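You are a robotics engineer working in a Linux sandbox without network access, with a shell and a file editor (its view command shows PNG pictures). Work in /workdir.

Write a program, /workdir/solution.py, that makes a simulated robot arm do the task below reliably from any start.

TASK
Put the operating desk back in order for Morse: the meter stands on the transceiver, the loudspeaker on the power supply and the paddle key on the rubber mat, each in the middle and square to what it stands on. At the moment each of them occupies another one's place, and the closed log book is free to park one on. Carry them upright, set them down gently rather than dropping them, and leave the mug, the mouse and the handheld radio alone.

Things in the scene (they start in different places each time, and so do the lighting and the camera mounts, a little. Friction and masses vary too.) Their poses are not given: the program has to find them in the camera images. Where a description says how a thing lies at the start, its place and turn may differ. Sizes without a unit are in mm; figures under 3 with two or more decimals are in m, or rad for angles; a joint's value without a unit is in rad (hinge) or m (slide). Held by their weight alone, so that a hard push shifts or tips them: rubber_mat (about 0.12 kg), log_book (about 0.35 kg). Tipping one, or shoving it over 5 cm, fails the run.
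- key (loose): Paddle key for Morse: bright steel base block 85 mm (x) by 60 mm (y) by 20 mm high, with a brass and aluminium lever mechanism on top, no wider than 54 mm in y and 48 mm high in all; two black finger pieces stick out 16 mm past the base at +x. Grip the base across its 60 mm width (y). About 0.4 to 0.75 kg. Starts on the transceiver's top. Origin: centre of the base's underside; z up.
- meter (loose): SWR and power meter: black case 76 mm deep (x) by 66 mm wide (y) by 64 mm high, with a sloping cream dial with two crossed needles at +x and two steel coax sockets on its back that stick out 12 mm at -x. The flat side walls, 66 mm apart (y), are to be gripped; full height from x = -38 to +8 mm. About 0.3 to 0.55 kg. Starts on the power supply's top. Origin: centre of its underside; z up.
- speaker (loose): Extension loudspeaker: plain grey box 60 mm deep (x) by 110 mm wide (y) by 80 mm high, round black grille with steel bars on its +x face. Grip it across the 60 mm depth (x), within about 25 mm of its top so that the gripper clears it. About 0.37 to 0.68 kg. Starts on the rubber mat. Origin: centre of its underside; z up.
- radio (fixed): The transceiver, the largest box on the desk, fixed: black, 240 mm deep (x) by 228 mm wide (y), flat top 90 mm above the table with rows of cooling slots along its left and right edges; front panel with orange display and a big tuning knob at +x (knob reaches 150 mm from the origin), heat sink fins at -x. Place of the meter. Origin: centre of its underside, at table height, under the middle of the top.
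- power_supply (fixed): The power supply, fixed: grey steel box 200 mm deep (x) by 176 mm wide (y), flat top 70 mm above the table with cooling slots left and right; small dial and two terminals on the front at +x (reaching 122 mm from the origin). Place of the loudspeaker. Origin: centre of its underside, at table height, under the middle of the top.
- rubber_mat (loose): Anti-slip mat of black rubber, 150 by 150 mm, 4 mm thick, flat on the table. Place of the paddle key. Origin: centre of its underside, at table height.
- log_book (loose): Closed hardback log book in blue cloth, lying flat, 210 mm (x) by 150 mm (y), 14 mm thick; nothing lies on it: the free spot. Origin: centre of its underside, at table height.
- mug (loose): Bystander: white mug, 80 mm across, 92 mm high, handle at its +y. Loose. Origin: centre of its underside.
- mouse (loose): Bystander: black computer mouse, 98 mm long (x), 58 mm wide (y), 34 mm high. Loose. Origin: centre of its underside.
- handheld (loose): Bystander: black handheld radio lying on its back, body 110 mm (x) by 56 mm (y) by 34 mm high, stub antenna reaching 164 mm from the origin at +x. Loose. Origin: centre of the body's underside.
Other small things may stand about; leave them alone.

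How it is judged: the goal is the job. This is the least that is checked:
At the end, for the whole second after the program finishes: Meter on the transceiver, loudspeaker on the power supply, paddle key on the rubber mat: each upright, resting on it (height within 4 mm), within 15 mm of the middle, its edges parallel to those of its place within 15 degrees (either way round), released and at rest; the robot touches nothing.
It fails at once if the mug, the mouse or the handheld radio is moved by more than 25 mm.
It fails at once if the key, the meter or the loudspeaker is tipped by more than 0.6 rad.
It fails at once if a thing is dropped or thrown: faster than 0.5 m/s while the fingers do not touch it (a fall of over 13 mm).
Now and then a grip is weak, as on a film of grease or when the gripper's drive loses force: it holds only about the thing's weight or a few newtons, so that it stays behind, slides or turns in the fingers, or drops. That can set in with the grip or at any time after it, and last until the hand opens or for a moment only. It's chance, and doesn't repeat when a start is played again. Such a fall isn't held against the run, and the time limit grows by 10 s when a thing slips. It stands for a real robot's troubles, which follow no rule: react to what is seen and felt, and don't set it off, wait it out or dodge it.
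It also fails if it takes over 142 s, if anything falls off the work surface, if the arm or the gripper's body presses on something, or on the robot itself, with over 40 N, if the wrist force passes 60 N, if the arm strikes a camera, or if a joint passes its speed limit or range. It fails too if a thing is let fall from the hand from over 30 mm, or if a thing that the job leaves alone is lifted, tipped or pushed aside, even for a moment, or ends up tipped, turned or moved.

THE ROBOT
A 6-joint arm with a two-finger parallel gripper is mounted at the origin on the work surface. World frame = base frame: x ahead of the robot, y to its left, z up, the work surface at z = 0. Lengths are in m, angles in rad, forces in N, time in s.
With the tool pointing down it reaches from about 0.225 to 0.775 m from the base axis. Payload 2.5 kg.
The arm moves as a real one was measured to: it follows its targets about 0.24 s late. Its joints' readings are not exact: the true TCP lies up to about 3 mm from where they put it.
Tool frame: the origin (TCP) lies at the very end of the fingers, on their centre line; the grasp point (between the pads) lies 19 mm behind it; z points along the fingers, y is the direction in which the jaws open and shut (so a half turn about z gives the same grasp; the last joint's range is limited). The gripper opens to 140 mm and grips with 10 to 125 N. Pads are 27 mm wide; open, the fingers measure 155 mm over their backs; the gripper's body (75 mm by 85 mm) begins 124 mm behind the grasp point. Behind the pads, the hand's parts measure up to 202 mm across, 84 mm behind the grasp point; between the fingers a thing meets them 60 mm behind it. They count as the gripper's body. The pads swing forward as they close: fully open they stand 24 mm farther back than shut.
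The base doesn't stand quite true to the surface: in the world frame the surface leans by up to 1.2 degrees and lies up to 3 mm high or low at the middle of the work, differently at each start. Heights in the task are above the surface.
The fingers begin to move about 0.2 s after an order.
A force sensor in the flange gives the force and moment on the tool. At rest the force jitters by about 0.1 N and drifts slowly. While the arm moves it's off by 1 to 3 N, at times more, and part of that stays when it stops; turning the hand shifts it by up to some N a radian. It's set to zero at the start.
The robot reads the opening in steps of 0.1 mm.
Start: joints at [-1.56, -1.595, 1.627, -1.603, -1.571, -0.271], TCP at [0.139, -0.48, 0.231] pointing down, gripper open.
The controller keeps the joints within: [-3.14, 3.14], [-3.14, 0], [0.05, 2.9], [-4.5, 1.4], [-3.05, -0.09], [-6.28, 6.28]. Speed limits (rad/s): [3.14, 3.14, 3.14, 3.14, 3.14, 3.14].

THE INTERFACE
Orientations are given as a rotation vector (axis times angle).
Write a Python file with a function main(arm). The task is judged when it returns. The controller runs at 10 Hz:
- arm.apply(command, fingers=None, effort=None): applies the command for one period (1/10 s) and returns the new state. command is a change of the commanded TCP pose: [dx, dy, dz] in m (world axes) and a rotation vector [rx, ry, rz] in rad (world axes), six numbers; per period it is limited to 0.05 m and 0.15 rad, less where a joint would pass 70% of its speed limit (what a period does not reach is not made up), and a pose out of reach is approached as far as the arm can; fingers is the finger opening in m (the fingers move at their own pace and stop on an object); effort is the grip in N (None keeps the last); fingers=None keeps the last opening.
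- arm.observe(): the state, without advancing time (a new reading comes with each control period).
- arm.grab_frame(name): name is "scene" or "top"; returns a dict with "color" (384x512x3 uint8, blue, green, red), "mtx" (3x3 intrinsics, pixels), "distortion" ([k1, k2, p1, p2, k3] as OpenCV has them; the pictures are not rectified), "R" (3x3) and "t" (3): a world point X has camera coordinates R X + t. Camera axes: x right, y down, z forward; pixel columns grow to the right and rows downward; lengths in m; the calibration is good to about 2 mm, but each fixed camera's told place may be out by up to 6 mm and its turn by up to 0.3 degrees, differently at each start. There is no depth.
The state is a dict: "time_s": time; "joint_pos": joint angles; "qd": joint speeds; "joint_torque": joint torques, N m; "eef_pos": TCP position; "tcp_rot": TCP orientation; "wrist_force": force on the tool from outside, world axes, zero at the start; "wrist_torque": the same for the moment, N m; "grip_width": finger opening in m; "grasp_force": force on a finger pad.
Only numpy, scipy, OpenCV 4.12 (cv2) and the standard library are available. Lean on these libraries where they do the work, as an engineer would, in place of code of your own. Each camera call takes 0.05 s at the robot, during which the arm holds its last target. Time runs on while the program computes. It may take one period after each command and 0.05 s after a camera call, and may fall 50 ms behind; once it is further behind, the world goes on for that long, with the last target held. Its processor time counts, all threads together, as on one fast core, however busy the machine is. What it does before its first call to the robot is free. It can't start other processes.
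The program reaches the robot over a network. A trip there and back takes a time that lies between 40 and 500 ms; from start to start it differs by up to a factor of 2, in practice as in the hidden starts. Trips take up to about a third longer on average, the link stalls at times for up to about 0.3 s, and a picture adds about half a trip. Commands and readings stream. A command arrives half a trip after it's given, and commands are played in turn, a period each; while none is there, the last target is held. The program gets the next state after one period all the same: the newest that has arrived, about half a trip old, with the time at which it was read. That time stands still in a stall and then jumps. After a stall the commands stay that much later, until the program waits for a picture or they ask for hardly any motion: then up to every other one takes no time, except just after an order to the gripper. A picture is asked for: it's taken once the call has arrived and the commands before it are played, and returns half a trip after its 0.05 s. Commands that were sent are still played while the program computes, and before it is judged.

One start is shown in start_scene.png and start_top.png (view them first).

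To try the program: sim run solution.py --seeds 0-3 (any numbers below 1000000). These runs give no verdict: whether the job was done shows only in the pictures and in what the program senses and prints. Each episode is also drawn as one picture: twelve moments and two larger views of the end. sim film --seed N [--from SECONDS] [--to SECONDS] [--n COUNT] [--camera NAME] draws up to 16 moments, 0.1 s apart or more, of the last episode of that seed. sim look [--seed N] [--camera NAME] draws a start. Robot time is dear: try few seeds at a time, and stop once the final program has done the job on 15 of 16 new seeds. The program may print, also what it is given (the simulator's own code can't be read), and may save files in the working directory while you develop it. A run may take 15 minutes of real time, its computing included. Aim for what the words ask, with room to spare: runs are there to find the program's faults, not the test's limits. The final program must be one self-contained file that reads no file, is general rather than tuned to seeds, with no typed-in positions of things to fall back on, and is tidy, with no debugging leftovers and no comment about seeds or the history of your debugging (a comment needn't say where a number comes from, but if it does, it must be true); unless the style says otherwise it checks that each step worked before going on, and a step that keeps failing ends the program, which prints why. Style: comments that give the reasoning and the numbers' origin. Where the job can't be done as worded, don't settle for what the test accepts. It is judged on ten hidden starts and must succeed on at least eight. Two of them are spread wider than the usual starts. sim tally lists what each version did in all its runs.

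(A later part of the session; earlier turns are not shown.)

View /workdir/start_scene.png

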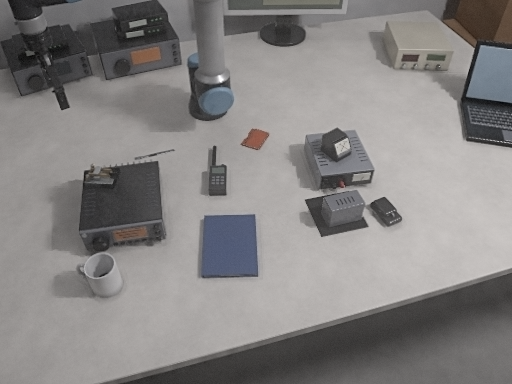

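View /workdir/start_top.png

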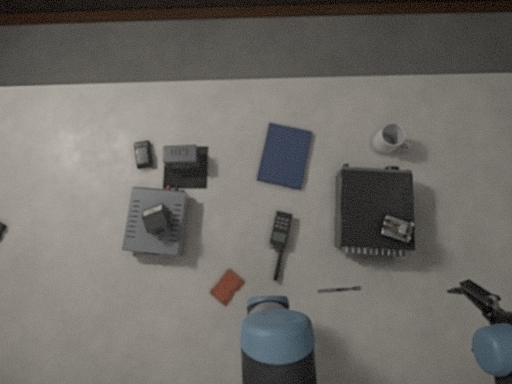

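```bash
cd /workdir; python3 - <<'E'
s=open('vis.py').read()
s=s.replace("key.box((-16, 0), (-14, 14), (20, 48), tone=1)","key.box((-16, 3.5), (-15.5, 15.5), (20, 46.5), tone=1)")
s=s.replace("(0, 70), sides=0.3)\n","""(0, 70))
    for x in range(-56, 57, 16):
        for side in (-1, 1):
            supply.line((x, side * 55, 70), (x, side * 77, 70), slot=True)
""")
s=s.replace("""foot=0.7)
""","""foot=0.7)
    for y in range(-24, 25, 12):
        speaker.line((-14, y, 80), (14, y, 80), 0.5, slot=True)
""")
s=s.replace("""        meter.line(a, b)
""","""        meter.line(a, b, 1.0 if a[2] != 12 and a[0] != 8 else 0.3)
    meter.outline([(13, -29, 58), (13, 29, 58), (32.5, 29, 24), (32.5, -29, 24)], tone=1)
""")
s=s.replace("light=(0, 0, 0)):","light=(0, 0, 0), slot=False):").replace("        self.weight = np.append(self.weight, [weight] * pieces)\n","        self.weight = np.append(self.weight, [weight] * pieces)\n        self.slot = np.append(self.slot, [slot] * pieces)\n").replace("        self.solids, self.corners = [], np.empty((0, 3))\n","        self.solids, self.corners, self.slot = [], np.empty((0, 3)), np.empty(0, bool)\n")
s=s.replace("""    profile = camera.sample(spots.reshape(-1, len(offsets), 2)).reshape(*spots.shape[:3], 3).mean(1)
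    slope = profile[:, 2:] - profile[:, :-2]
    strength = np.sqrt((slope ** 2).mean(2))
""","""    profile = camera.sample(spots.reshape(-1, len(offsets), 2), camera.linear).reshape(*spots.shape[:3], 3).mean(1)
    slope = profile[:, 3:-1] - profile[:, 1:-3]
    strength = np.sqrt((slope ** 2).mean(2))
    valley = ((profile[:, 4:] + profile[:, :-4]) / 2 - profile[:, 2:-2]).mean(2).clip(0)
    strength = np.where(shape.slot[seen, None], 2 * valley, strength)
""").replace("np.arange(-2 * reach - 2, 2 * reach + 3)","np.arange(-2 * reach - 3, 2 * reach + 4)").replace("offsets[2:-2]","offsets[3:-3]").replace("(profile[:, 2:-2].mean(2) + 20)","(profile[:, 3:-3].mean(2) + 0.02)").replace("0.06 ** 2","0.12 ** 2")
s=s.replace("*self.maps, cv2.INTER_CUBIC)\n","*self.maps, cv2.INTER_CUBIC).clip(0)\n        self.linear = (self.image / 255) ** 2.2\n")
open('vis.py','w').write(s)
E
OMP_NUM_THREADS=1 python3 t2.py; python3 t3.py
cat vis.py > exp1.py; cat >> exp1.py <<'E'

import pickle,time
def main(arm):
    log=[]; s=arm.observe()
    fr={n:[arm.grab_frame(n) for _ in range(2)] for n in CAMERAS}
    v=Vision({n:fr[n][0] for n in CAMERAS})
    for c,n in zip(v.cameras,CAMERAS): c.develop([f['color'] for f in fr[n]])
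    v.survey(); print(v.poses, v.rig)
    st=dict(p=s['eef_pos'].copy(),R=Rotation.from_rotvec(s['tcp_rot']),s=s,tag='')
    def step(p=None,R=None,**k):
        p=st['p'] if p is None else p; R=st['R'] if R is None else R
        s=arm.apply(np.r_[p-st['p'],(R*st['R'].inv()).as_rotvec()],**k); st.update(p=p,R=R,s=s); log.append(dict(s,cmd=p.copy(),tag=st['tag'],k=k)); return s
    def move(q,yaw,T,tag):
        st['tag']=tag
        p=v.desk_R@q+v.desk_t; R=Rotation.from_matrix(v.desk_R@rot_z(yaw)@np.diag([1,-1,-1])); p0,R0=st['p'],st['R']; rv=(R*R0.inv()).as_rotvec(); n=int(T*10)
        for i in range(1,n+1):
            u=i/n; u=u*u*(3-2*u); step(p0+(p-p0)*u,Rotation.from_rotvec(rv*u)*R0)
    def wait(n,tag,**k):
        st['tag']=tag
        for i in range(n): step(**k); k={}
    k=v.poses['key']; yaw=wrap(k[3]+1.3,np.pi)-1.3; b=v.poses['book']
    wait(1,'open',fingers=.092,effort=40)
    move(k[:3]+[0,0,.1],yaw,2.5,'over'); wait(8,'w')
    move(k[:3]+[0,0,.004],yaw,1.5,'down'); wait(10,'w')
    wait(16,'close',fingers=.04)
    move(k[:3]+[0,0,.016],yaw,.6,'lift'); wait(10,'w')
    move(k[:3]+[0,0,.05],yaw,.8,'lift')
    y2=wrap(b[3]+np.pi/2-yaw,np.pi)+yaw
    move(np.r_[b[:2],.14],y2,2.5,'carry')
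    move(np.r_[b[:2],.014+.014],y2,1.5,'lower'); wait(10,'w')
    f0=st['s']['wrist_force'][2]; st['tag']='touch'
    for i in range(50):
        if step(st['p']-[0,0,.0005])['wrist_force'][2]-f0>2: break
    wait(12,'w'); wait(12,'rel',fingers=.092)
    f0=st['s']['wrist_force'][2]; st['tag']='touch2'
    for i in range(50):
        if step(st['p']-[0,0,.0005])['wrist_force'][2]-f0>1.5: break
    wait(8,'w')
    move(np.r_[b[:2],.2],y2,1.5,'up'); wait(5,'w')
    print('desk z at book',(v.desk_R@np.r_[b[:2],.014]+v.desk_t))
    pickle.dump(log,open('/workdir/log.pkl','wb'))
E
sim run exp1.py --seeds 0; python3 -c "
import pickle,numpy as np
np.set_printoptions(precision=2,suppress=True,linewidth=200)
for i,l in enumerate(pickle.load(open('log.pkl','rb'))):
  if i>20: print(i,l['tag'],'%.2f'%l['time_s'],'cz %.1f'%(l['cmd'][2]*1e3),(l['eef_pos']-l['cmd'])*1e3,l['wrist_force'],l['wrist_torque'],'%.1f %.1f'%(l['grip_width']*1e3,l['grasp_force']))
"
```

```text
0 1.2s boo [1.77 0.56][0.48 0.62] rad [1.68 0.56][0.81 0.71] sup [0.69 0.5 ][0.43 0.84] mat [1.18 0.57][0.81 0.22] key [0.62 0.34][0.49 0.56] met [0.51 0.3 ][0.16 0.68] spe [0.33 0.23][0.43 0.15]
1 1.2s boo [1.82 0.56][0.59 0.67] rad [1.55 0.67][0.52 0.9 ] sup [0.67 0.55][0.62 0.74] mat [1.45 0.59][0.88 0.73] key [0.58 0.3 ][0.57 0.53] met [0.5  0.29][0.41 0.62] spe [0.56 0.29][0.61 0.49]
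2 1.2s boo [1.77 0.57][0.59 0.73] rad [1.73 0.79][0.78 0.78] sup [0.65 0.5 ][0.62 0.79] mat [1.34 0.51][0.85 0.75] key [0.56 0.38][0.49 0.54] met [0.52 0.39][0.37 0.62] spe [0.55 0.26][0.4  0.42]
3 1.2s boo [1.77 0.56][0.46 0.88] rad [1.77 0.66][0.71 0.82] sup [0.65 0.52][0.59 0.53] mat [1.37 0.51][0.86 0.73] key [0.64 0.27][0.63 0.53] met [0.52 0.34][0.41 0.65] spe [0.53 0.27][0.47 0.4 ]
4 1.2s boo [1.81 0.66][0.56 0.51] rad [1.73 0.61][0.58 0.86] sup [0.63 0.49][0.6  0.84] mat [1.35 0.48][0.87 0.71] key [0.71 0.32][0.57 0.6 ] met [0.52 0.29][0.35 0.64] spe [0.51 0.23][0.41 0.28]
5 1.2s boo [1.85 0.61][0.5 0.8] rad [1.66 1.15][0.71 0.7 ] sup [0.62 0.53][0.62 0.77] mat [1.3 0.4][0.75 0.85] key [0.6  0.31][0.53 0.4 ] met [0.53 0.34][0.3  0.62] spe [0.54 0.32][0.35 0.49]
6 1.3s boo [1.71 0.55][0.52 0.82] rad [1.73 0.65][0.79 0.83] sup [0.65 0.57][0.6  0.78] mat [1.28 0.32][0.91 0.7 ] key [0.77 0.34][0.58 0.75] met [0.58 0.35][0.43 0.49] spe [0.48 0.27][0.52 0.28]
7 1.2s boo [1.75 0.6 ][0.68 0.64] rad [1.77 0.66][0.71 0.86] sup [0.68 0.51][0.61 0.85] mat [1.3  0.52][0.83 0.86] key [0.61 0.3 ][0.53 0.58] met [0.66 0.3 ][0.46 0.54] spe [0.48 0.23][0.33 0.33]
8 1.2s boo [1.83 0.59][0.58 0.78] rad [1.71 0.86][0.69 0.85] sup [0.7  0.55][0.61 0.84] mat [1.4  0.55][0.88 0.73] key [0.65 0.26][0.62 0.6 ] met [0.64 0.33][0.41 0.57] spe [0.51 0.24][0.45 0.32]
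9 1.3s boo [1.78 0.58][0.44 0.6 ] rad [1.62 0.7 ][0.54 0.9 ] sup [0.62 0.54][0.55 0.79] mat [1.24 0.36][0.86 0.75] key [0.55 0.31][0.5  0.59] met [0.63 0.35][0.46 0.55] spe [0.5  0.28][0.31 0.34]
10 1.2s boo [1.7  0.57][0.7  0.71] rad [1.75 0.6 ][0.82 0.84] sup [0.63 0.57][0.54 0.82] mat [1.3  0.46][0.79 0.81] key [0.59 0.27][0.54 0.56] met [0.55 0.23][0.41 0.46] spe [0.59 0.28][0.48 0.4 ]
11 1.3s boo [1.81 0.58][0.68 0.73] rad [1.68 0.66][0.56 0.92] sup [0.66 0.53][0.58 0.8 ] mat [1.38 0.7 ][0.89 0.77] key [0.61 0.3 ][0.62 0.61] met [0.71 0.32][0.43 0.71] spe [0.62 0.32][0.38 0.5 ]
12 1.2s boo [1.73 0.57][0.42 0.71] rad [1.66 0.72][0.49 0.89] sup [0.73 0.51][0.68 0.76] mat [1.42 0.48][0.89 0.69] key [0.64 0.3 ][0.58 0.58] met [0.57 0.32][0.47 0.61] spe [0.54 0.24][0.35 0.44]
13 1.3s boo [1.76 0.57][0.64 0.63] rad [1.63 0.69][0.54 0.88] sup [0.62 0.54][0.53 0.72] mat [1.33 0.33][0.82 0.86] key [0.72 0.3 ][0.53 0.56] met [0.5 0.3][0.3  0.61] spe [0.6  0.29][0.44 0.54]
14 1.2s boo [1.81 0.7 ][0.68 0.49] rad [1.82 0.79][0.82 0.83] sup [0.75 0.55][0.63 0.77] mat [1.36 0.54][0.84 0.71] key [0.63 0.34][0.48 0.49] met [0.61 0.28][0.41 0.54] spe [0.53 0.25][0.48 0.42]
15 1.2s boo [1.72 0.55][0.56 0.67] rad [1.66 0.69][0.65 0.85] sup [0.76 0.53][0.6  0.73] mat [1.25 0.49][0.8  0.91] key [0.66 0.31][0.59 0.56] met [0.57 0.27][0.37 0.59] spe [0.56 0.27][0.35 0.47]
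16 1.3s boo [1.83 0.6 ][0.42 0.67] rad [1.77 0.65][0.63 0.87] sup [0.71 0.51][0.64 0.72] mat [1.37 0.57][0.81 0.88] key [0.65 0.29][0.54 0.64] met [0.66 0.38][0.35 0.55] spe [0.61 0.3 ][0.57 0.39]
17 1.2s boo [1.79 0.54][0.55 0.55] rad [1.44 0.63][0.75 0.71] sup [0.64 0.5 ][0.56 0.81] mat [1.25 0.45][0.8  0.85] key [0.56 0.34][0.58 0.51] met [0.66 0.36][0.46 0.61] spe [0.53 0.23][0.37 0.36]
18 1.3s boo [1.8  0.57][0.45 0.83] rad [1.7  0.71][0.63 0.84] sup [0.7 0.5][0.65 0.69] mat [1.37 0.57][0.79 0.94] key [0.5  0.35][0.5  0.58] met [0.58 0.29][0.41 0.43] spe [0.57 0.24][0.32 0.41]
19 1.2s boo [1.82 0.53][0.74 0.64] rad [1.73 0.61][0.67 0.84] sup [0.59 0.52][0.54 0.84] mat [0.92 0.54][0.86 0.69] key [0.72 0.33][0.56 0.61] met [0.68 0.3 ][0.44 0.61] spe [0.52 0.25][0.38 0.41]
20 1.2s boo [1.71 0.59][0.41 0.84] rad [1.67 0.69][0.8  0.76] sup [0.66 0.5 ][0.51 0.82] mat [1.34 0.42][0.8  0.86] key [0.66 0.37][0.57 0.47] met [0.46 0.26][0.32 0.57] spe [0.56 0.27][0.44 0.49]
21 1.3s boo [1.74 0.57][0.46 0.82] rad [1.74 0.68][0.7  0.89] sup [0.78 0.53][0.64 0.73] mat [1.39 0.49][0.9  0.76] key [0.6  0.29][0.5  0.61] met [0.54 0.31][0.47 0.48] spe [0.6  0.31][0.45 0.46]
22 1.2s boo [1.78 0.62][0.64 0.74] rad [1.75 0.68][0.89 0.77] sup [0.69 0.53][0.62 0.71] mat [1.28 0.49][0.82 0.86] key [0.67 0.3 ][0.66 0.53] met [0.58 0.23][0.39 0.51] spe [0.51 0.29][0.43 0.37]
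23 1.2s boo [1.86 0.55][0.61 0.62] rad [1.78 0.72][0.81 0.9 ] sup [0.84 0.53][0.7  0.72] mat [1.36 0.62][0.82 0.84] key [0.6 0.3][0.53 0.6 ] met [0.65 0.32][0.5  0.47] spe [0.55 0.27][0.51 0.44]
0 [ 0.02  0.31  0.83 -0.07 -0.21  0.06 -0.02 -0.31 -1.18  1.09 -0.07  0.51  0.23 -0.33  0.53]
1 [ 0.59 -0.7  -0.15 -0.29 -0.89 -0.45 -0.58  0.69  0.71 -0.6  -0.29  0.41 -0.37  0.64  1.33]
2 [-0.35  0.19 -0.94  1.17  0.16 -0.28  0.35 -0.19  0.84  0.03  0.6  -0.11  0.07  1.59 -1.32]
3 [-0.35  0.21 -0.08  0.58  0.22 -0.13  0.33 -0.22  1.25 -0.93  0.38 -0.06 -0.78  0.61 -2.01]
4 [ 0.13 -0.13  0.23 -0.4   0.8   0.79 -0.14  0.13 -1.02  0.98 -0.43 -1.09  0.53 -0.48  1.08]
5 [-0.18 -0.25  0.67 -0.3  -0.24  0.47  0.18  0.24 -0.02  0.03 -0.4  -0.57 -0.43  1.62  0.5 ]
6 [ 0.38 -0.04 -0.45 -0.02  0.01 -0.4  -0.38  0.04  0.24  0.12  0.36  0.26  0.14  0.23  1.31]
7 [-0.33  0.36  0.62  0.45 -0.03 -0.64  0.33 -0.37  0.01  0.55  0.78  0.52 -0.43  1.34 -0.32]
8 [ 0.39  0.46 -0.14 -0.04 -0.29  0.07 -0.39 -0.46  1.17 -0.96  0.09  0.72 -0.69 -0.29  0.52]
9 [-0.69  0.07 -0.1   0.44  0.26 -0.03  0.7  -0.08  0.16  0.51 -0.07 -0.08 -0.04 -0.35  1.25]
10 [ 0.15  0.51  0.15 -0.25  0.36  0.25 -0.14 -0.51  0.19  0.02  0.49 -0.17 -0.22  1.04  0.91]
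11 [ 0.05 -0.23  0.65 -0.06 -0.25  0.18 -0.06  0.24  0.48 -0.53 -0.46 -0.04 -0.75 -0.38 -0.48]
12 [-0.48  0.16  0.29 -0.05 -0.07  0.57  0.46 -0.14  1.02 -1.25 -0.7  -0.05 -0.87 -1.45 -0.91]
13 [-0.58 -0.19 -0.73  0.55 -0.13 -0.25  0.58  0.18  0.75 -0.06 -0.13  0.06 -0.01  0.29  1.09]
14 [-0.13 -0.38 -0.22 -0.01  0.19 -0.29  0.13  0.38  0.18 -0.36  0.07 -0.3   0.02 -0.41 -0.79]
15 [ 0.08 -0.09 -0.09 -0.25 -0.62 -0.82 -0.08  0.08  0.39 -0.67  0.75  0.46 -0.21  2.07 -0.43]
16 [ 0.22  0.94  0.3  -0.45  1.42  0.9  -0.23 -0.93  0.46 -0.23  0.42 -0.69 -0.5  -1.17  0.68]
17 [ 0.9  -0.59 -0.33 -1.3  -0.57  0.26 -0.9   0.6  -0.45 -0.97 -0.2  -0.51  0.52  1.3  -0.48]
18 [ 0.43 -0.05  0.85 -0.57  0.68  0.87 -0.43  0.05 -0.17 -0.33 -0.22 -1.12 -0.45 -0.33 -1.37]
19 [-0.54 -0.78  0.77  0.63  0.01 -0.32  0.54  0.78 -0.33  0.77 -0.34 -0.49 -0.29  0.11 -1.05]
20 [ 0.21  0.24 -1.1   0.02  0.02 -0.47 -0.2  -0.24  0.38 -0.74  0.41  0.65  0.48 -1.35 -0.77]
21 [-0.33 -0.5  -1.01  0.47 -0.1   0.03  0.31  0.5  -0.11  0.62 -0.6  -0.24  0.75 -0.26  1.38]
22 [-0.48  0.71 -0.26  0.36  0.42  0.31  0.48 -0.7   0.51  0.    0.2   0.11 -0.17 -0.28  0.5 ]
23 [-0.16  0.48 -0.18  0.43  1.5   0.73  0.16 -0.48  0.13  0.38  0.19 -0.99  0.04 -1.32 -0.31]
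radio
   [0. 1. 0.] [-120.    0.   90.] 480 off [-1.5  0.  -1.5] mad 0.21 w 0.86
   [1. 0. 0.] [   0. -114.   90.] 528 off [-0.   0.3 -0.6] mad 0.10 w 0.81
   [0. 1. 0.] [120.   0.  90.] 480 off [ 0.5 -0.   0.2] mad 0.15 w 0.86
   [1. 0. 0.] [  0. 114.  90.] 528 off [-0.  -0.4  0.7] mad 0.09 w 0.85
supply
   [0. 1. 0.] [-100.    0.   70.] 349 off [ 0.6 -0.  -0.4] mad 0.26 w 0.74
   [1. 0. 0.] [  0. -88.  70.] 428 off [-0.   0.9  0.5] mad 0.28 w 0.67
   [0. 1. 0.] [100.   0.  70.] 380 off [1.4 0.  1.5] mad 0.27 w 0.87
   [1. 0. 0.] [ 0. 88. 70.] 413 off [-0.  -0.7  0.1] mad 0.18 w 0.71
   [0. 1. 0.] [-56.   0.  70.] 85 off [-0.2 -0.   0.6] mad 0.15 w 0.88
   [0. 1. 0.] [-40.   0.  70.] 81 off [-0.2  0.   0.6] mad 0.13 w 0.93
   [0. 1. 0.] [-24.   0.  70.] 79 off [-0.3  0.   0.6] mad 0.09 w 0.94
   [0. 1. 0.] [-8.  0. 70.] 77 off [-0.2 -0.   0.7] mad 0.12 w 0.94
   [0. 1. 0.] [ 8.  0. 70.] 81 off [-0.2 -0.   0.5] mad 0.11 w 0.94
   [0. 1. 0.] [24.  0. 70.] 84 off [-0.2  0.   0.6] mad 0.11 w 0.94
   [0. 1. 0.] [40.  0. 70.] 89 off [-0.2 -0.   0.7] mad 0.13 w 0.93
   [0. 1. 0.] [56.  0. 70.] 93 off [-0.1  0.   0.8] mad 0.13 w 0.94
mat
   [0. 1. 0.] [-75.   0.   4.] 202 off [-0.3 -0.   0.5] mad 0.12 w 0.88
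   [1. 0. 0.] [  0. -75.   4.] 318 off [-0.  -0.1 -0.2] mad 0.10 w 0.80
   [0. 1. 0.] [75.  0.  4.] 319 off [-0.1  0.  -1.2] mad 0.10 w 0.89
   [1. 0. 0.] [ 0. 75.  4.] 242 off [-0.   0.2  0.3] mad 0.08 w 0.82
book
   [0. 1. 0.] [-105.    0.   14.] 336 off [-1.2  0.  -1.6] mad 0.20 w 0.82
   [1. 0. 0.] [  0. -75.  14.] 479 off [ 0.  -1.   1.1] mad 0.34 w 0.69
   [0. 1. 0.] [105.   0.  14.] 332 off [ 0.4 -0.   0.6] mad 0.18 w 0.83
   [1. 0. 0.] [ 0. 75. 14.] 480 off [-0.   0.8 -1.1] mad 0.17 w 0.78
key
   [0. 1. 0.] [-42.   0.  20.] 137 off [0.2 0.  0.1] mad 0.18 w 0.85
   [1. 0. 0.] [  0. -30.  20.] 180 off [-0.  -0.   0.6] mad 0.17 w 0.87
   [0. 1. 0.] [42.  0. 20.] 144 off [-0.4 -0.   0.1] mad 0.26 w 0.78
   [1. 0. 0.] [ 0. 30. 20.] 185 off [ 0.  -0.   0.4] mad 0.17 w 0.86
   [0. 1. 0.] [-42.   0.   0.] 69 off [ 1.  -0.  -0.1] mad 0.87 w 0.22
   [1. 0. 0.] [  0. -30.   0.] 104 off [-0.   2.5 -0.2] mad 0.96 w 0.21
   [0. 1. 0.] [-16.   0.  46.] 48 off [ 1.1  0.  -0.9] mad 0.17 w 0.93
   [1. 0. 0.] [  0. -16.  46.] 48 off [-0.   0.4 -0.7] mad 0.22 w 0.82
   [0. 1. 0.] [ 4.  0. 46.] 48 off [-0.6  0.  -0.9] mad 0.16 w 0.92
   [1. 0. 0.] [ 0. 16. 46.] 48 off [-0.  -0.5 -0.8] mad 0.12 w 0.81
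   [1. 0. 0.] [ 0. 30.  0.] 84 off [ 0.  -1.1  0.1] mad 0.57 w 0.19
   [0. 1. 0.] [42.  0.  0.] 72 off [-1.3  0.  -0.3] mad 0.59 w 0.19
speaker
   [0. 1. 0.] [-30.   0.  80.] 240 off [0.7 0.  0.4] mad 0.22 w 0.85
   [1. 0. 0.] [  0. -55.  80.] 144 off [ 0.   1.4 -0.3] mad 0.34 w 0.72
   [0. 1. 0.] [30.  0. 80.] 240 off [-1.   0.  -0.6] mad 0.28 w 0.84
   [1. 0. 0.] [ 0. 55. 80.] 144 off [-0.  -1.7 -0.5] mad 0.45 w 0.71
   [0. 1. 0.] [30.  0.  0.] 95 off [-1.5 -0.   0.3] mad 0.41 w 0.44
   [1. 0. 0.] [ 0. 55.  0.] 75 off [ 0.  -2.6  1.8] mad 0.32 w 0.48
   [0. 0. 1.] [ 30. -55.   0.] 92 off [-0.4  1.1 -0. ] mad 0.39 w 0.34
   [0. 0. 1.] [30. 55.  0.] 100 off [-1.7 -1.1 -0. ] mad 0.43 w 0.33
   [0. 0. 1.] [-30.  55.   0.] 98 off [ 0.6 -0.1  0. ] mad 0.46 w 0.29
   [1. 0. 0.] [  0. -24.  80.] 48 off [ 0.  -0.3  0.5] mad 0.15 w 0.41
   [1. 0. 0.] [  0. -12.  80.] 48 off [-0.  -0.1  0.3] mad 0.21 w 0.41
   [1. 0. 0.] [ 0.  0. 80.] 48 off [-0.  -0.1  0.2] mad 0.21 w 0.40
   [1. 0. 0.] [ 0. 12. 80.] 48 off [-0.  -0.   0.1] mad 0.19 w 0.39
   [1. 0. 0.] [ 0. 24. 80.] 48 off [-0.   0.1  0.1] mad 0.20 w 0.39
   [0. 1. 0.] [-30.   0.   0.] 130 off [ 1.7 -0.   3. ] mad 0.46 w 0.46
   [0. 0. 1.] [-30. -55.   0.] 123 off [0.4 0.7 0. ] mad 0.28 w 0.34
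   [1. 0. 0.] [  0. -55.   0.] 66 off [0.  1.2 3.2] mad 0.47 w 0.46
meter
   [0. 0. 1.] [-38.  33.   0.] 100 off [-0.3 -0.4  0. ] mad 0.20 w 0.47
   [1. 0. 0.] [ 0. 33.  0.] 87 off [ 0.  -0.   0.7] mad 0.17 w 0.80
   [-0.5  0.   0.9] [34. 33. 19.] 102 off [0.4 0.2 0.2] mad 0.81 w 0.64
   [1. 0. 0.] [ 0. 33. 64.] 96 off [ 0.  -0.3  0. ] mad 0.34 w 0.78
   [-0.5  0.   0.9] [ 34. -33.  19.] 100 off [ 0.6 -0.3  0.3] mad 0.70 w 0.63
   [1. 0. 0.] [  0. -33.  64.] 96 off [ 0.   0.4 -0.6] mad 0.23 w 0.83
   [0. 1. 0.] [38.  0.  0.] 81 off [1.  0.  2.5] mad 0.34 w 0.73
   [0. 1. 0.] [38.  0. 12.] 111 off [ 1.  0. -1.] mad 1.08 w 0.22
   [0. 1. 0.] [ 8.  0. 64.] 144 off [-0.5  0.   1.4] mad 0.56 w 0.25
   [0. 1. 0.] [-38.   0.  64.] 144 off [-0.3  0.  -0.1] mad 0.25 w 0.76
   [-0.5  0.   0.9] [ 35. -29.  20.] 63 off [0.6 1.  0.4] mad 0.26 w 0.65
   [0. 1. 0.] [13.  0. 58.] 132 off [ 0.1 -0.  -0.6] mad 0.16 w 0.72
   [-0.5  0.   0.9] [35. 29. 20.] 64 off [ 0.6 -0.6  0.3] mad 0.18 w 0.67
   [0. 1. 0.] [32.  0. 24.] 111 off [0.4 0.  3.6] mad 0.18 w 0.72
   [0. 0. 1.] [38. 33.  0.] 21 off [-0.4 -0.7  0. ] mad 0.24 w 0.35
   [0. 0. 1.] [-38. -33.   0.] 100 off [-0.   0.2  0. ] mad 0.21 w 0.49
   [0. 1. 0.] [-38.   0.   0.] 63 off [-0.3 -0.   0.4] mad 0.25 w 0.81
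   [1. 0. 0.] [  0. -33.   0.] 57 off [ 0.   0.4 -0.2] mad 0.23 w 0.77
   [0. 0. 1.] [ 38. -33.   0.] 15 off [-0.6  0.2 -0. ] mad 0.32 w 0.36
seed 0: ran (28.03 s, 1.3 s of it while the program computed)
  peaks (forces smoothed over 0.04 s; joint_speed as a share of its limit): {'wrist_N': 24.96, 'joint_speed': 0.3}
  printed:
    {'book': array([ 0.56196055, -0.099934  ,  0.        ,  0.18116817]), 'radio': array([ 0.45493532, -0.34272828,  0.        , -0.27208743]), 'supply': array([0.64812832, 0.14227098, 0.        , 0.13137611]), 'mat': array([ 0.44756353,  0.45394718,  0.        , -0.28392311]), 'key': array([ 0.52406219, -0.34736041,  0.09      ,  4.16723525]), 'meter': array([0.66266564, 0.13513102, 0.07      , 2.72118283]), 'speaker': array([0.46165219, 0.46384514, 0.004     , 2.92433025])} [ 6.60395255e-06  9.42109253e-04  2.22409677e-03 -1.96284043e-04
     -7.04635053e-04  3.97801900e-05 -2.39085014e-05 -9.44183503e-04
     -3.51114257e-03  2.76024899e-03 -1.47633494e-04  1.50074443e-03
      5.72015974e-04 -3.14114989e-03  5.55779480e-03]
    desk z at book [ 0.56203827 -0.09989007  0.01454127]
seed 0 drawn, picture: /workdir/pics/film_25_0.png
1 run
21 over 4.08 cz 194.2 [-49.27 -17.99   5.32] [ 5.3  -3.26  0.33] [-0.08 -0.19  0.01] 91.9 0.0
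22 over 4.18 cz 193.1 [-41.49 -15.13   4.48] [ 5.31 -3.97 -0.37] [-0.09 -0.2   0.01] 91.9 0.0
23 over 4.28 cz 192.2 [-34.33 -12.52   3.71] [ 5.41 -3.34 -0.47] [-0.09 -0.22  0.  ] 91.9 0.0
24 over 4.38 cz 191.7 [-26.31  -9.59   2.84] [ 4.81 -3.32 -0.41] [-0.1  -0.22  0.01] 91.9 0.0
25 over 4.47 cz 191.5 [-18.2   -6.64   1.96] [ 6.05 -2.98 -0.54] [-0.1  -0.24  0.  ] 91.9 0.0
26 w 4.58 cz 191.5 [-9.57 -3.5   1.08] [ 6.11 -3.8  -0.25] [-0.11 -0.25  0.01] 91.9 0.0
27 w 4.68 cz 191.5 [-4.66 -1.69  0.48] [ 5.47 -4.4   0.22] [-0.11 -0.24  0.01] 91.9 0.0
28 w 4.78 cz 191.5 [-2.12 -0.77  0.2 ] [ 5.54 -4.15 -0.51] [-0.13 -0.21  0.01] 91.9 0.0
29 w 4.88 cz 191.5 [-0.94 -0.33  0.07] [ 5.58 -4.1  -0.23] [-0.13 -0.2   0.02] 91.9 0.0
30 w 4.98 cz 191.5 [-0.41 -0.14  0.03] [ 5.63 -3.93 -0.55] [-0.12 -0.19  0.01] 91.9 0.0
31 w 5.08 cz 191.5 [-0.19 -0.06  0.01] [ 5.64 -4.27 -0.4 ] [-0.13 -0.19  0.01] 91.9 0.0
32 w 5.18 cz 191.5 [-0.08 -0.02 -0.  ] [ 5.57 -4.03 -0.44] [-0.14 -0.19  0.01] 91.9 0.0
33 w 5.28 cz 191.5 [-0.04 -0.01  0.  ] [ 5.58 -4.21 -0.33] [-0.14 -0.19  0.01] 91.9 0.0
34 down 5.38 cz 190.3 [-0.01 -0.    1.22] [ 5.68 -4.1  -0.07] [-0.14 -0.19  0.02] 91.9 0.0
35 down 5.47 cz 186.9 [0.03 0.   4.59] [ 5.34 -4.2  -0.1 ] [-0.13 -0.2   0.01] 91.9 0.0
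36 down 5.58 cz 181.5 [0.08 0.01 9.14] [ 5.48 -4.22  0.04] [-0.14 -0.19  0.02] 91.9 0.0
37 down 5.68 cz 174.7 [ 0.12 -0.01 13.94] [ 5.97 -4.2   0.49] [-0.14 -0.19  0.01] 91.9 0.0
38 down 5.78 cz 166.6 [ 0.14 -0.   18.64] [ 5.81 -4.11  0.61] [-0.12 -0.2   0.01] 91.9 0.0
39 down 5.88 cz 157.7 [ 0.19 -0.02 22.4 ] [ 6.17 -4.38  0.51] [-0.13 -0.22  0.02] 91.9 0.0
40 down 5.98 cz 148.3 [ 0.23 -0.03 24.63] [ 5.86 -3.55  0.7 ] [-0.12 -0.21  0.02] 91.9 0.0
41 down 6.08 cz 138.7 [ 0.26 -0.04 27.08] [ 5.8  -3.55  0.26] [-0.12 -0.21  0.02] 91.9 0.0
< truncated lines 159-201 >
....5 [-0.27  0.31 -1.01] [ 5.74 -4.06 -6.28] [-0.08 -0.23  0.01] 57.7 41.4
85 w 10.47 cz 107.5 [-0.27  0.3  -0.81] [ 6.04 -4.11 -6.25] [-0.07 -0.24  0.02] 57.7 41.4
86 w 10.58 cz 107.5 [-0.29  0.32 -0.72] [ 6.01 -3.95 -6.46] [-0.08 -0.23  0.02] 57.7 41.4
87 w 10.68 cz 107.5 [-0.29  0.32 -0.69] [ 6.15 -3.74 -6.31] [-0.08 -0.23  0.02] 57.7 41.4
88 w 10.78 cz 107.5 [-0.29  0.32 -0.67] [ 5.92 -4.14 -6.26] [-0.08 -0.23  0.02] 57.7 41.4
89 w 10.88 cz 107.5 [-0.29  0.32 -0.66] [ 5.9  -3.82 -5.99] [-0.08 -0.24  0.03] 57.7 41.4
90 w 10.98 cz 107.5 [-0.29  0.32 -0.66] [ 6.18 -3.83 -6.29] [-0.07 -0.23  0.01] 57.7 41.4
91 lift 11.08 cz 109.0 [-0.3   0.32 -2.12] [ 6.04 -4.07 -6.45] [-0.07 -0.24  0.01] 57.7 41.4
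92 lift 11.18 cz 112.8 [-0.33  0.31 -5.88] [ 5.99 -3.85 -6.64] [-0.08 -0.23  0.01] 57.7 41.4
93 lift 11.28 cz 118.3 [ -0.38   0.33 -10.56] [ 5.67 -4.11 -6.91] [-0.08 -0.22  0.01] 57.7 41.4
94 lift 11.38 cz 124.5 [ -0.41   0.32 -14.9 ] [ 5.63 -4.32 -6.9 ] [-0.08 -0.23  0.01] 57.7 41.4
95 lift 11.48 cz 130.8 [ -0.4    0.29 -17.19] [ 5.75 -3.83 -7.31] [-0.08 -0.23  0.02] 57.7 41.4
96 lift 11.58 cz 136.2 [ -0.37   0.26 -17.69] [ 5.94 -3.85 -6.81] [-0.07 -0.23  0.02] 57.7 41.4
97 lift 11.68 cz 140.1 [ -0.33   0.22 -16.42] [ 5.77 -4.7  -6.35] [-0.09 -0.24  0.01] 57.7 41.4
98 lift 11.78 cz 141.5 [ -0.28   0.21 -12.3 ] [ 6.08 -4.01 -6.08] [-0.08 -0.24  0.02] 57.7 41.4
99 carry 11.88 cz 141.5 [-0.4  -0.95 -7.46] [ 5.8  -4.28 -6.32] [-0.07 -0.23  0.02] 57.7 41.4
100 carry 11.98 cz 141.5 [-0.89 -4.2  -3.85] [ 6.17 -4.22 -6.04] [-0.11 -0.23  0.01] 57.7 41.4
101 carry 12.08 cz 141.5 [-1.63 -8.88 -2.09] [ 5.84 -4.27 -6.11] [-0.13 -0.22  0.02] 57.7 41.4
102 carry 12.18 cz 141.5 [ -2.45 -14.12  -1.27] [ 5.8  -4.21 -6.44] [-0.14 -0.22  0.01] 57.7 41.4
103 carry 12.28 cz 141.4 [ -3.26 -19.32  -0.88] [ 5.55 -4.3  -6.29] [-0.16 -0.21  0.02] 57.7 41.4
104 carry 12.38 cz 141.4 [ -4.02 -24.18  -0.73] [ 5.17 -4.06 -6.25] [-0.16 -0.2   0.01] 57.7 41.4
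105 carry 12.48 cz 141.3 [ -4.64 -28.62  -0.6 ] [ 5.82 -3.68 -5.63] [-0.14 -0.23  0.01] 57.7 41.4
106 carry 12.57 cz 141.3 [ -5.31 -33.29  -0.53] [ 5.5  -3.29 -5.89] [-0.12 -0.21  0.  ] 57.7 41.4
107 carry 12.68 cz 141.2 [ -5.66 -35.85  -0.5 ] [ 4.93 -4.07 -6.29] [-0.11 -0.2   0.01] 57.7 41.4
108 carry 12.78 cz 141.2 [ -6.2  -39.6   -0.47] [ 5.11 -3.12 -6.64] [-0.09 -0.2   0.01] 57.7 41.4
109 carry 12.88 cz 141.1 [ -6.5  -41.87  -0.44] [ 4.45 -2.98 -6.07] [-0.1  -0.19  0.  ] 57.7 41.4
110 carry 12.97 cz 141.1 [ -6.72 -43.58  -0.42] [ 5.3  -3.18 -5.91] [-0.07 -0.19  0.01] 57.7 41.4
111 carry 13.08 cz 141.0 [ -6.68 -43.51  -0.41] [ 5.02 -2.3  -5.64] [-0.04 -0.18  0.  ] 57.7 41.4
112 carry 13.18 cz 140.9 [ -6.73 -44.    -0.41] [ 4.07 -1.95 -5.83] [-0.03 -0.17  0.  ] 57.7 41.4
113 carry 13.28 cz 140.9 [ -6.7  -43.91  -0.4 ] [ 3.55 -2.2  -6.57] [-0.02 -0.15 -0.  ] 57.7 41.4
114 carry 13.38 cz 140.8 [ -6.78 -44.47  -0.4 ] [ 3.66 -0.94 -6.64] [ 0.02 -0.14 -0.  ] 57.7 41.4
115 carry 13.48 cz 140.8 [ -6.4  -42.02  -0.4 ] [ 2.43 -0.83 -6.14] [ 0.02 -0.13 -0.01] 57.7 41.4
116 carry 13.58 cz 140.7 [ -6.14 -40.21  -0.41] [ 3.08 -1.24 -6.14] [ 0.03 -0.13 -0.  ] 57.7 41.4
117 carry 13.68 cz 140.7 [ -5.77 -37.85  -0.39] [ 2.99 -0.73 -6.01] [ 0.04 -0.1  -0.  ] 57.7 41.4
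118 carry 13.78 cz 140.6 [ -5.38 -34.87  -0.44] [ 2.13 -0.62 -5.56] [ 0.06 -0.1   0.  ] 57.7 41.4
119 carry 13.88 cz 140.6 [ -4.88 -31.35  -0.45] [ 1.52 -0.75 -6.47] [ 0.08 -0.09  0.01] 57.7 41.4
120 carry 13.98 cz 140.6 [ -4.29 -27.24  -0.46] [ 1.44 -0.3  -5.21] [ 0.09 -0.08  0.  ] 57.7 41.4
121 carry 14.08 cz 140.6 [ -3.63 -22.55  -0.49] [ 1.27 -0.03 -5.23] [ 0.09 -0.07  0.  ] 57.7 41.4
122 carry 14.18 cz 140.5 [ -2.87 -17.29  -0.5 ] [ 1.18 -0.17 -5.73] [ 0.1  -0.07 -0.01] 57.7 41.4
123 carry 14.28 cz 140.5 [ -2.03 -11.45  -0.53] [ 1.04 -0.14 -6.18] [ 0.11 -0.05  0.01] 57.7 41.4
124 lower 14.38 cz 139.1 [-1.26 -6.25  0.87] [ 0.9  -0.53 -6.1 ] [ 0.12 -0.06  0.  ] 57.7 41.4
125 lower 14.48 cz 135.1 [-0.75 -2.95  4.78] [ 0.75  0.01 -5.83] [ 0.09 -0.06  0.  ] 57.7 41.4
126 lower 14.58 cz 128.9 [-0.45 -1.24 10.21] [ 0.91  0.06 -6.31] [ 0.08 -0.05 -0.01] 57.7 41.4
127 lower 14.68 cz 120.9 [-0.27 -0.43 15.95] [ 0.56  0.25 -5.91] [ 0.07 -0.04  0.01] 57.7 41.4
128 lower 14.78 cz 111.5 [-0.18 -0.07 21.18] [ 0.8   0.06 -5.15] [ 0.06 -0.06 -0.  ] 57.7 41.4
129 lower 14.88 cz 101.1 [-0.1   0.09 25.55] [ 0.68 -0.53 -5.98] [ 0.05 -0.04  0.  ] 57.7 41.4
130 lower 14.98 cz 90.1 [-0.04  0.15 28.84] [ 0.16  0.19 -5.93] [ 0.06 -0.03 -0.  ] 57.7 41.4
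131 lower 15.08 cz 78.9 [-0.    0.16 30.99] [ 0.28  0.65 -5.54] [ 0.06 -0.04 -0.  ] 57.7 41.4
132 lower 15.18 cz 68.0 [ 0.03  0.16 32.83] [ 0.79  0.24 -5.35] [ 0.05 -0.05 -0.  ] 57.7 41.4
133 lower 15.28 cz 57.6 [ 0.03  0.17 31.75] [ 1.06  0.1  -5.95] [ 0.05 -0.05 -0.  ] 57.7 41.4
134 lower 15.38 cz 48.2 [ 0.01  0.18 30.31] [ 0.38 -0.63 -5.97] [ 0.04 -0.03  0.  ] 57.7 41.4
135 lower 15.47 cz 40.2 [-0.02  0.19 28.56] [ 0.54 -0.27 -5.96] [ 0.04 -0.03  0.  ] 57.7 41.4
136 lower 15.57 cz 34.0 [-0.09  0.2  24.71] [ 0.78 -0.66 -5.57] [ 0.04 -0.05  0.  ] 57.7 41.4
137 lower 15.68 cz 30.0 [-0.17  0.2  18.94] [ 1.53  0.16 -6.19] [ 0.06 -0.05 -0.01] 57.7 41.4
138 lower 15.78 cz 28.5 [-0.29  0.21 12.7 ] [ 1.02  0.27 -6.42] [ 0.06 -0.02 -0.  ] 57.7 41.4
139 w 15.88 cz 28.5 [-0.4   0.23  6.83] [ 0.99  0.2  -6.4 ] [ 0.06 -0.03  0.01] 57.7 41.4
140 w 15.98 cz 28.5 [-0.45  0.23  3.07] [ 0.84  0.45 -6.39] [ 0.07 -0.03  0.  ] 57.7 41.4
141 w 16.08 cz 28.5 [-0.48  0.23  1.08] [ 0.93 -0.17 -6.19] [ 0.07 -0.04  0.01] 57.7 41.4
142 w 16.18 cz 28.5 [-0.46  0.22  0.17] [ 0.59 -0.14 -6.  ] [ 0.05 -0.04 -0.  ] 57.7 41.4
143 w 16.28 cz 28.5 [-0.45  0.22 -0.24] [ 0.38  0.15 -6.01] [ 0.06 -0.04 -0.  ] 57.7 41.4
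144 w 16.38 cz 28.5 [-0.45  0.21 -0.41] [ 0.31 -0.22 -5.97] [ 0.06 -0.03  0.  ] 57.7 41.4
145 w 16.40 cz 28.5 [-0.45  0.22 -0.44] [ 0.27 -0.14 -5.84] [ 0.06 -0.02  0.01] 57.7 41.4
146 w 16.58 cz 28.5 [-0.45  0.21 -0.53] [ 0.64  0.1  -5.64] [ 0.05 -0.03 -0.  ] 57.7 41.4
147 w 16.68 cz 28.5 [-0.45  0.21 -0.54] [ 0.47  0.19 -6.04] [ 0.06 -0.04  0.01] 57.7 41.4
148 w 16.78 cz 28.5 [-0.44  0.21 -0.55] [ 0.51 -0.06 -5.76] [ 0.06 -0.03 -0.01] 57.7 41.4
149 touch 16.88 cz 28.0 [-0.44  0.21 -0.05] [ 0.77  0.03 -5.77] [ 0.06 -0.04 -0.  ] 57.7 41.4
150 touch 16.98 cz 27.5 [-0.44  0.21  0.45] [ 0.91  0.24 -5.48] [ 0.06 -0.04  0.01] 57.7 41.4
151 touch 17.08 cz 27.0 [-0.43  0.21  0.85] [ 0.75  0.13 -5.47] [ 0.06 -0.03  0.01] 57.7 41.4
152 touch 17.18 cz 26.5 [-0.43  0.21  1.07] [ 0.51  0.04 -5.81] [ 0.06 -0.04 -0.  ] 57.7 41.4
153 touch 17.28 cz 26.0 [-0.44  0.21  1.17] [ 0.74  0.21 -5.81] [ 0.06 -0.05 -0.  ] 57.7 41.4
154 touch 17.38 cz 25.5 [-0.44  0.21  1.21] [ 0.97 -0.36 -5.87] [ 0.04 -0.04 -0.  ] 57.7 41.4
155 touch 17.48 cz 25.0 [-0.44  0.21  1.24] [ 0.53 -0.46 -6.36] [ 0.03 -0.03 -0.  ] 57.7 41.4
156 touch 17.58 cz 24.5 [-0.45  0.21  1.24] [ 0.37 -0.36 -6.23] [ 0.04 -0.02 -0.01] 57.7 41.4
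157 touch 17.68 cz 24.0 [-0.44  0.21  1.25] [ 0.05 -0.16 -6.29] [ 0.04 -0.03 -0.01] 57.7 41.4
158 touch 17.78 cz 23.5 [-0.44  0.21  1.25] [ 0.36 -0.07 -6.07] [ 0.05 -0.02 -0.01] 57.7 41.4
159 touch 17.88 cz 23.0 [-0.44  0.21  1.25] [ 0.36  0.13 -6.19] [ 0.06 -0.04 -0.  ] 57.7 41.4
160 touch 17.98 cz 22.5 [-0.44  0.21  1.25] [ 0.5   0.07 -5.97] [ 0.06 -0.04 -0.  ] 57.7 41.4
161 touch 18.08 cz 22.0 [-0.44  0.21  1.26] [ 1.01  0.12 -5.99] [ 0.06 -0.05 -0.  ] 57.7 41.4
162 touch 18.18 cz 21.5 [-0.36  0.18  1.37] [-0.11  0.32 -1.92] [0.14 0.2  0.01] 57.8 41.8
163 w 18.28 cz 21.5 [-0.13  0.09  1.24] [-1.31  0.75  2.96] [0.29 0.56 0.02] 57.8 42.2
164 w 18.38 cz 21.5 [0.08 0.   1.12] [-3.04  1.11  8.12] [0.42 0.88 0.01] 57.8 42.5
165 w 18.48 cz 21.5 [ 0.28 -0.08  1.03] [-3.85  1.   11.63] [0.52 1.13 0.02] 57.8 42.8
166 w 18.58 cz 21.5 [ 0.38 -0.12  1.  ] [-4.11  1.1  13.47] [0.56 1.23 0.02] 57.8 43.0
167 w 18.68 cz 21.5 [ 0.43 -0.14  0.97] [-4.52  1.44 14.09] [0.57 1.28 0.02] 57.8 43.0
168 w 18.78 cz 21.5 [ 0.45 -0.15  0.97] [-4.56  1.6  14.33] [0.6  1.32 0.01] 57.8 43.0
169 w 18.88 cz 21.5 [ 0.45 -0.15  0.97] [-4.44  1.37 14.63] [0.6  1.35 0.02] 57.8 43.1
170 w 18.98 cz 21.5 [ 0.45 -0.15  0.96] [-4.57  1.35 14.47] [0.61 1.37 0.02] 57.8 43.1
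171 w 19.08 cz 21.5 [ 0.45 -0.15  0.96] [-4.82  1.47 14.66] [0.61 1.38 0.02] 57.8 43.1
172 w 19.18 cz 21.5 [ 0.45 -0.15  0.96] [-4.69  1.6  14.55] [0.61 1.38 0.01] 57.8 43.1
173 w 19.28 cz 21.5 [ 0.45 -0.15  0.96] [-4.96  1.39 14.69] [0.61 1.37 0.01] 57.8 43.1
174 w 19.38 cz 21.5 [ 0.45 -0.15  0.96] [-4.83  1.7  14.85] [0.6  1.38 0.01] 57.8 43.1
175 rel 19.48 cz 21.5 [ 0.45 -0.15  0.96] [-4.8   1.58 14.13] [0.61 1.39 0.02] 57.8 43.1
176 rel 19.58 cz 21.5 [ 0.45 -0.15  0.96] [-4.64  1.43 14.51] [0.61 1.39 0.01] 57.8 43.1
177 rel 19.68 cz 21.5 [ 0.45 -0.15  0.96] [-4.71  1.17 14.46] [0.61 1.39 0.01] 57.8 43.1
178 rel 19.78 cz 21.5 [ 0.1  -0.03  0.29] [1.09 0.01 0.13] [ 0.   -0.03 -0.01] 71.8 0.0
179 rel 19.88 cz 21.5 [ 0.01 -0.    0.04] [ 0.68 -0.03  0.23] [-0.   -0.03  0.  ] 91.7 0.0
180 rel 19.98 cz 21.5 [ 0. -0.  0.] [ 0.49 -0.28  0.02] [ 0.   -0.03  0.  ] 91.9 0.0
181 rel 20.07 cz 21.5 [ 0. -0.  0.] [ 0.74 -0.1   0.18] [-0.   -0.04  0.  ] 91.9 0.0
182 rel 20.18 cz 21.5 [ 0. -0. -0.] [ 0.81 -0.08  0.04] [-0.   -0.03  0.  ] 91.9 0.0
183 rel 20.28 cz 21.5 [ 0. -0. -0.] [ 0.47 -0.3   0.22] [ 0.   -0.03 -0.  ] 91.9 0.0
184 rel 20.38 cz 21.5 [ 0. -0. -0.] [ 0.71 -0.23  0.08] [-0.01 -0.03  0.  ] 91.9 0.0
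185 rel 20.48 cz 21.5 [ 0. -0. -0.] [ 0.77 -0.09  0.05] [ 0.   -0.04  0.  ] 91.9 0.0
186 rel 20.58 cz 21.5 [ 0. -0.  0.] [0.68 0.08 0.17] [ 0.   -0.04  0.01] 91.9 0.0
187 touch2 20.68 cz 21.0 [ 0.  -0.   0.5] [ 0.85 -0.33  0.38] [ 0.   -0.03 -0.  ] 91.9 0.0
188 touch2 20.78 cz 20.5 [ 0. -0.  1.] [ 0.69 -0.21  0.01] [-0.   -0.03 -0.01] 91.9 0.0
189 touch2 20.88 cz 20.0 [ 0.01 -0.    1.4 ] [ 0.64 -0.27  0.28] [ 0.   -0.04  0.  ] 91.9 0.0
190 touch2 20.98 cz 19.5 [ 0.01 -0.    1.62] [ 0.59 -0.33  0.37] [ 0.   -0.03 -0.01] 91.9 0.0
191 touch2 21.08 cz 19.0 [ 0.01 -0.    1.72] [ 0.7  -0.37  0.04] [ 0.   -0.03 -0.  ] 91.9 0.0
192 touch2 21.18 cz 18.5 [ 0.   -0.    1.77] [0.54 0.21 0.28] [-0.01 -0.02  0.  ] 91.9 0.0
193 touch2 21.27 cz 18.0 [-0.   -0.    1.83] [0.79 0.21 0.43] [ 0.   -0.03  0.  ] 91.9 0.0
194 touch2 21.38 cz 17.5 [-0.    0.    1.79] [0.55 0.16 0.24] [ 0.01 -0.03  0.  ] 91.9 0.0
195 touch2 21.48 cz 17.0 [ 0.  -0.   1.8] [0.64 0.25 0.25] [ 0.02 -0.03 -0.  ] 91.9 0.0
196 touch2 21.58 cz 16.5 [ 0.  -0.   1.8] [ 0.66  0.2  -0.22] [ 0.01 -0.03 -0.  ] 91.9 0.0
197 touch2 21.68 cz 16.0 [ 0.   -0.    1.81] [ 0.93  0.24 -0.39] [ 0.02 -0.03  0.01] 91.9 0.0
198 touch2 21.78 cz 15.5 [-0.  -0.   1.8] [1.15 0.29 0.09] [ 0.01 -0.04  0.  ] 91.9 0.0
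199 touch2 21.88 cz 15.0 [ 0.   -0.    1.85] [ 0.74 -0.19 -0.25] [ 0.01 -0.03 -0.  ] 91.9 0.0
200 touch2 21.98 cz 14.5 [ 0.   -0.    1.85] [0.69 0.15 0.44] [ 0.01 -0.03 -0.  ] 91.9 0.0
201 touch2 22.08 cz 14.0 [-0.   0.   1.8] [0.71 0.07 0.44] [ 0.01 -0.03  0.  ] 91.9 0.0
202 touch2 22.15 cz 13.5 [ 0.   -0.    1.97] [ 0.45  0.23 -0.05] [ 0.01 -0.04  0.01] 91.9 0.0
203 touch2 22.15 cz 13.0 [ 0.   -0.    2.47] [ 0.45  0.23 -0.05] [ 0.01 -0.04  0.01] 91.9 0.0
204 touch2 22.38 cz 12.5 [ 0.  -0.   1.8] [0.84 0.14 0.11] [ 0.01 -0.04  0.01] 91.9 0.0
205 touch2 22.48 cz 12.0 [-0.    0.    1.89] [ 0.75 -0.1   0.28] [ 0.01 -0.03  0.  ] 91.9 0.0
206 touch2 22.57 cz 11.5 [ 0.   -0.    2.04] [0.64 0.28 0.25] [ 0.01 -0.04  0.  ] 91.9 0.0
207 touch2 22.68 cz 11.0 [ 0.   -0.    2.12] [ 0.76 -0.52 -0.12] [ 0.01 -0.03 -0.  ] 91.9 0.0
208 touch2 22.78 cz 10.5 [ 0.   -0.    2.11] [ 1.05 -0.12 -0.25] [ 0.   -0.04  0.  ] 91.9 0.0
209 touch2 22.88 cz 10.0 [ 0.   -0.    2.12] [0.9  0.34 0.  ] [ 0.01 -0.03  0.01] 91.9 0.0
210 touch2 22.98 cz 9.5 [ 0.   -0.    2.13] [ 0.76 -0.09  0.12] [ 0.01 -0.04 -0.  ] 91.9 0.0
211 touch2 23.08 cz 9.0 [ 0.   -0.    2.13] [ 0.71 -0.24  0.17] [-0.02 -0.03  0.  ] 91.9 0.0
212 touch2 23.18 cz 8.5 [ 0.   -0.    2.18] [ 0.51 -0.14  0.09] [-0.   -0.03 -0.  ] 91.9 0.0
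213 touch2 23.28 cz 8.0 [ 0.   -0.    2.14] [ 0.48 -0.21  0.17] [ 0.   -0.02  0.  ] 91.9 0.0
214 touch2 23.38 cz 7.5 [ 0.   -0.    2.14] [ 0.71 -0.1  -0.  ] [ 0.01 -0.03 -0.  ] 91.9 0.0
215 touch2 23.48 cz 7.0 [ 0.   -0.    2.14] [0.9  0.1  0.14] [ 0.01 -0.04 -0.  ] 91.9 0.0
216 touch2 23.58 cz 6.5 [ 0.   -0.    2.14] [ 1.07 -0.07 -0.07] [-0.   -0.04 -0.  ] 91.9 0.0
217 touch2 23.68 cz 6.0 [-0.   -0.    2.14] [ 0.35 -0.2   0.55] [-0.   -0.02 -0.  ] 91.9 0.0
218 touch2 23.77 cz 5.5 [ 0.05 -0.01  2.22] [0.   0.02 2.62] [0.1  0.09 0.01] 91.9 1.2
219 w 23.88 cz 5.5 [ 0.18 -0.03  1.96] [-2.66  0.86  7.85] [0.45 0.72 0.07] 91.9 4.0
220 w 23.98 cz 5.5 [ 0.31 -0.04  1.77] [-5.31  1.52 13.3 ] [0.74 1.33 0.13] 91.9 6.6
221 w 24.06 cz 5.5 [ 0.38 -0.07  1.64] [-7.4   2.17 17.61] [1.   1.98 0.15] 92.1 9.0
222 w 24.06 cz 5.5 [ 0.38 -0.07  1.64] [-7.4   2.17 17.61] [1.   1.98 0.15] 92.1 9.0
223 w 24.06 cz 5.5 [ 0.38 -0.07  1.64] [-7.4   2.17 17.61] [1.   1.98 0.15] 92.1 9.0
224 w 24.38 cz 5.5 [ 0.69 -0.18  1.49] [-7.71  2.54 22.59] [1.1  2.22 0.01] 92.1 11.4
225 w 24.48 cz 5.5 [ 0.71 -0.19  1.49] [-7.55  2.67 22.55] [ 1.11  2.26 -0.  ] 92.1 11.5
226 w 24.58 cz 5.5 [ 0.71 -0.19  1.48] [-7.56  2.48 23.14] [1.11 2.27 0.  ] 92.1 11.6
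227 up 24.68 cz 8.0 [ 0.7 -0.2 -1. ] [-7.7   2.68 23.2 ] [ 1.11  2.27 -0.  ] 92.1 11.6
228 up 24.78 cz 15.0 [ 0.67 -0.22 -7.99] [-8.01  2.58 23.13] [ 1.12  2.27 -0.01] 92.1 11.6
229 up 24.88 cz 25.8 [  0.51  -0.22 -18.64] [-4.57  1.43 14.83] [0.67 1.29 0.01] 92.1 7.4
230 up 24.98 cz 39.7 [ -0.02  -0.15 -31.54] [ 0.9  -0.39 -0.64] [-0.   -0.03 -0.  ] 91.9 0.0
231 up 25.07 cz 56.1 [ -0.31  -0.08 -44.11] [ 0.89  0.02 -1.01] [ 0.01 -0.02 -0.  ] 91.9 0.0
232 up 25.18 cz 74.2 [ -0.28  -0.13 -53.7 ] [ 0.41 -0.42 -1.35] [-0.   -0.02  0.  ] 91.9 0.0
233 up 25.27 cz 93.3 [ -0.21  -0.21 -62.67] [ 0.76 -0.28 -0.28] [ 0.   -0.04  0.01] 91.9 0.0
234 up 25.38 cz 112.8 [ -0.08  -0.3  -68.37] [ 0.7  -0.4  -0.35] [-0.01 -0.04 -0.  ] 91.9 0.0
235 up 25.48 cz 131.9 [  0.1   -0.39 -70.08] [ 0.9   0.12 -0.37] [-0.01 -0.04 -0.  ] 91.9 0.0
236 up 25.57 cz 150.0 [  0.23  -0.45 -71.97] [ 1.44 -0.36 -0.95] [-0.   -0.04  0.  ] 91.9 0.0
237 up 25.68 cz 166.3 [  0.38  -0.49 -68.21] [-0.42 -0.05 -0.34] [-0.01 -0.02 -0.  ] 91.9 0.0
238 up 25.78 cz 180.3 [  0.47  -0.51 -63.34] [ 0.86  0.51 -0.27] [ 0.   -0.03 -0.  ] 91.9 0.0
239 up 25.88 cz 191.1 [  0.52  -0.49 -55.85] [ 0.87 -0.12 -0.16] [-0.01 -0.04  0.  ] 91.9 0.0
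240 up 25.98 cz 198.1 [  0.52  -0.44 -45.73] [0.33 0.36 0.36] [ 0.01 -0.02 -0.  ] 91.9 0.0
241 up 26.07 cz 200.5 [  0.5   -0.38 -34.17] [ 0.92 -0.4   0.04] [ 0.   -0.04 -0.  ] 91.9 0.0
242 w 26.18 cz 200.5 [  0.44  -0.29 -20.35] [ 0.39 -0.18 -0.18] [-0.01 -0.02 -0.  ] 91.9 0.0
243 w 26.28 cz 200.5 [  0.35  -0.2  -10.99] [ 0.48  0.4  -0.16] [ 0.01 -0.01 -0.  ] 91.9 0.0
244 w 26.38 cz 200.5 [ 0.24 -0.13 -5.26] [ 0.23 -0.79 -0.22] [-0.01 -0.01 -0.  ] 91.9 0.0
245 w 26.48 cz 200.5 [ 0.14 -0.07 -2.37] [ 0.69 -0.26 -0.01] [-0.   -0.02 -0.  ] 91.9 0.0
246 w 26.58 cz 200.5 [ 0.07 -0.03 -1.04] [ 0.32 -0.2  -0.38] [ 0.   -0.02 -0.  ] 91.9 0.0
```

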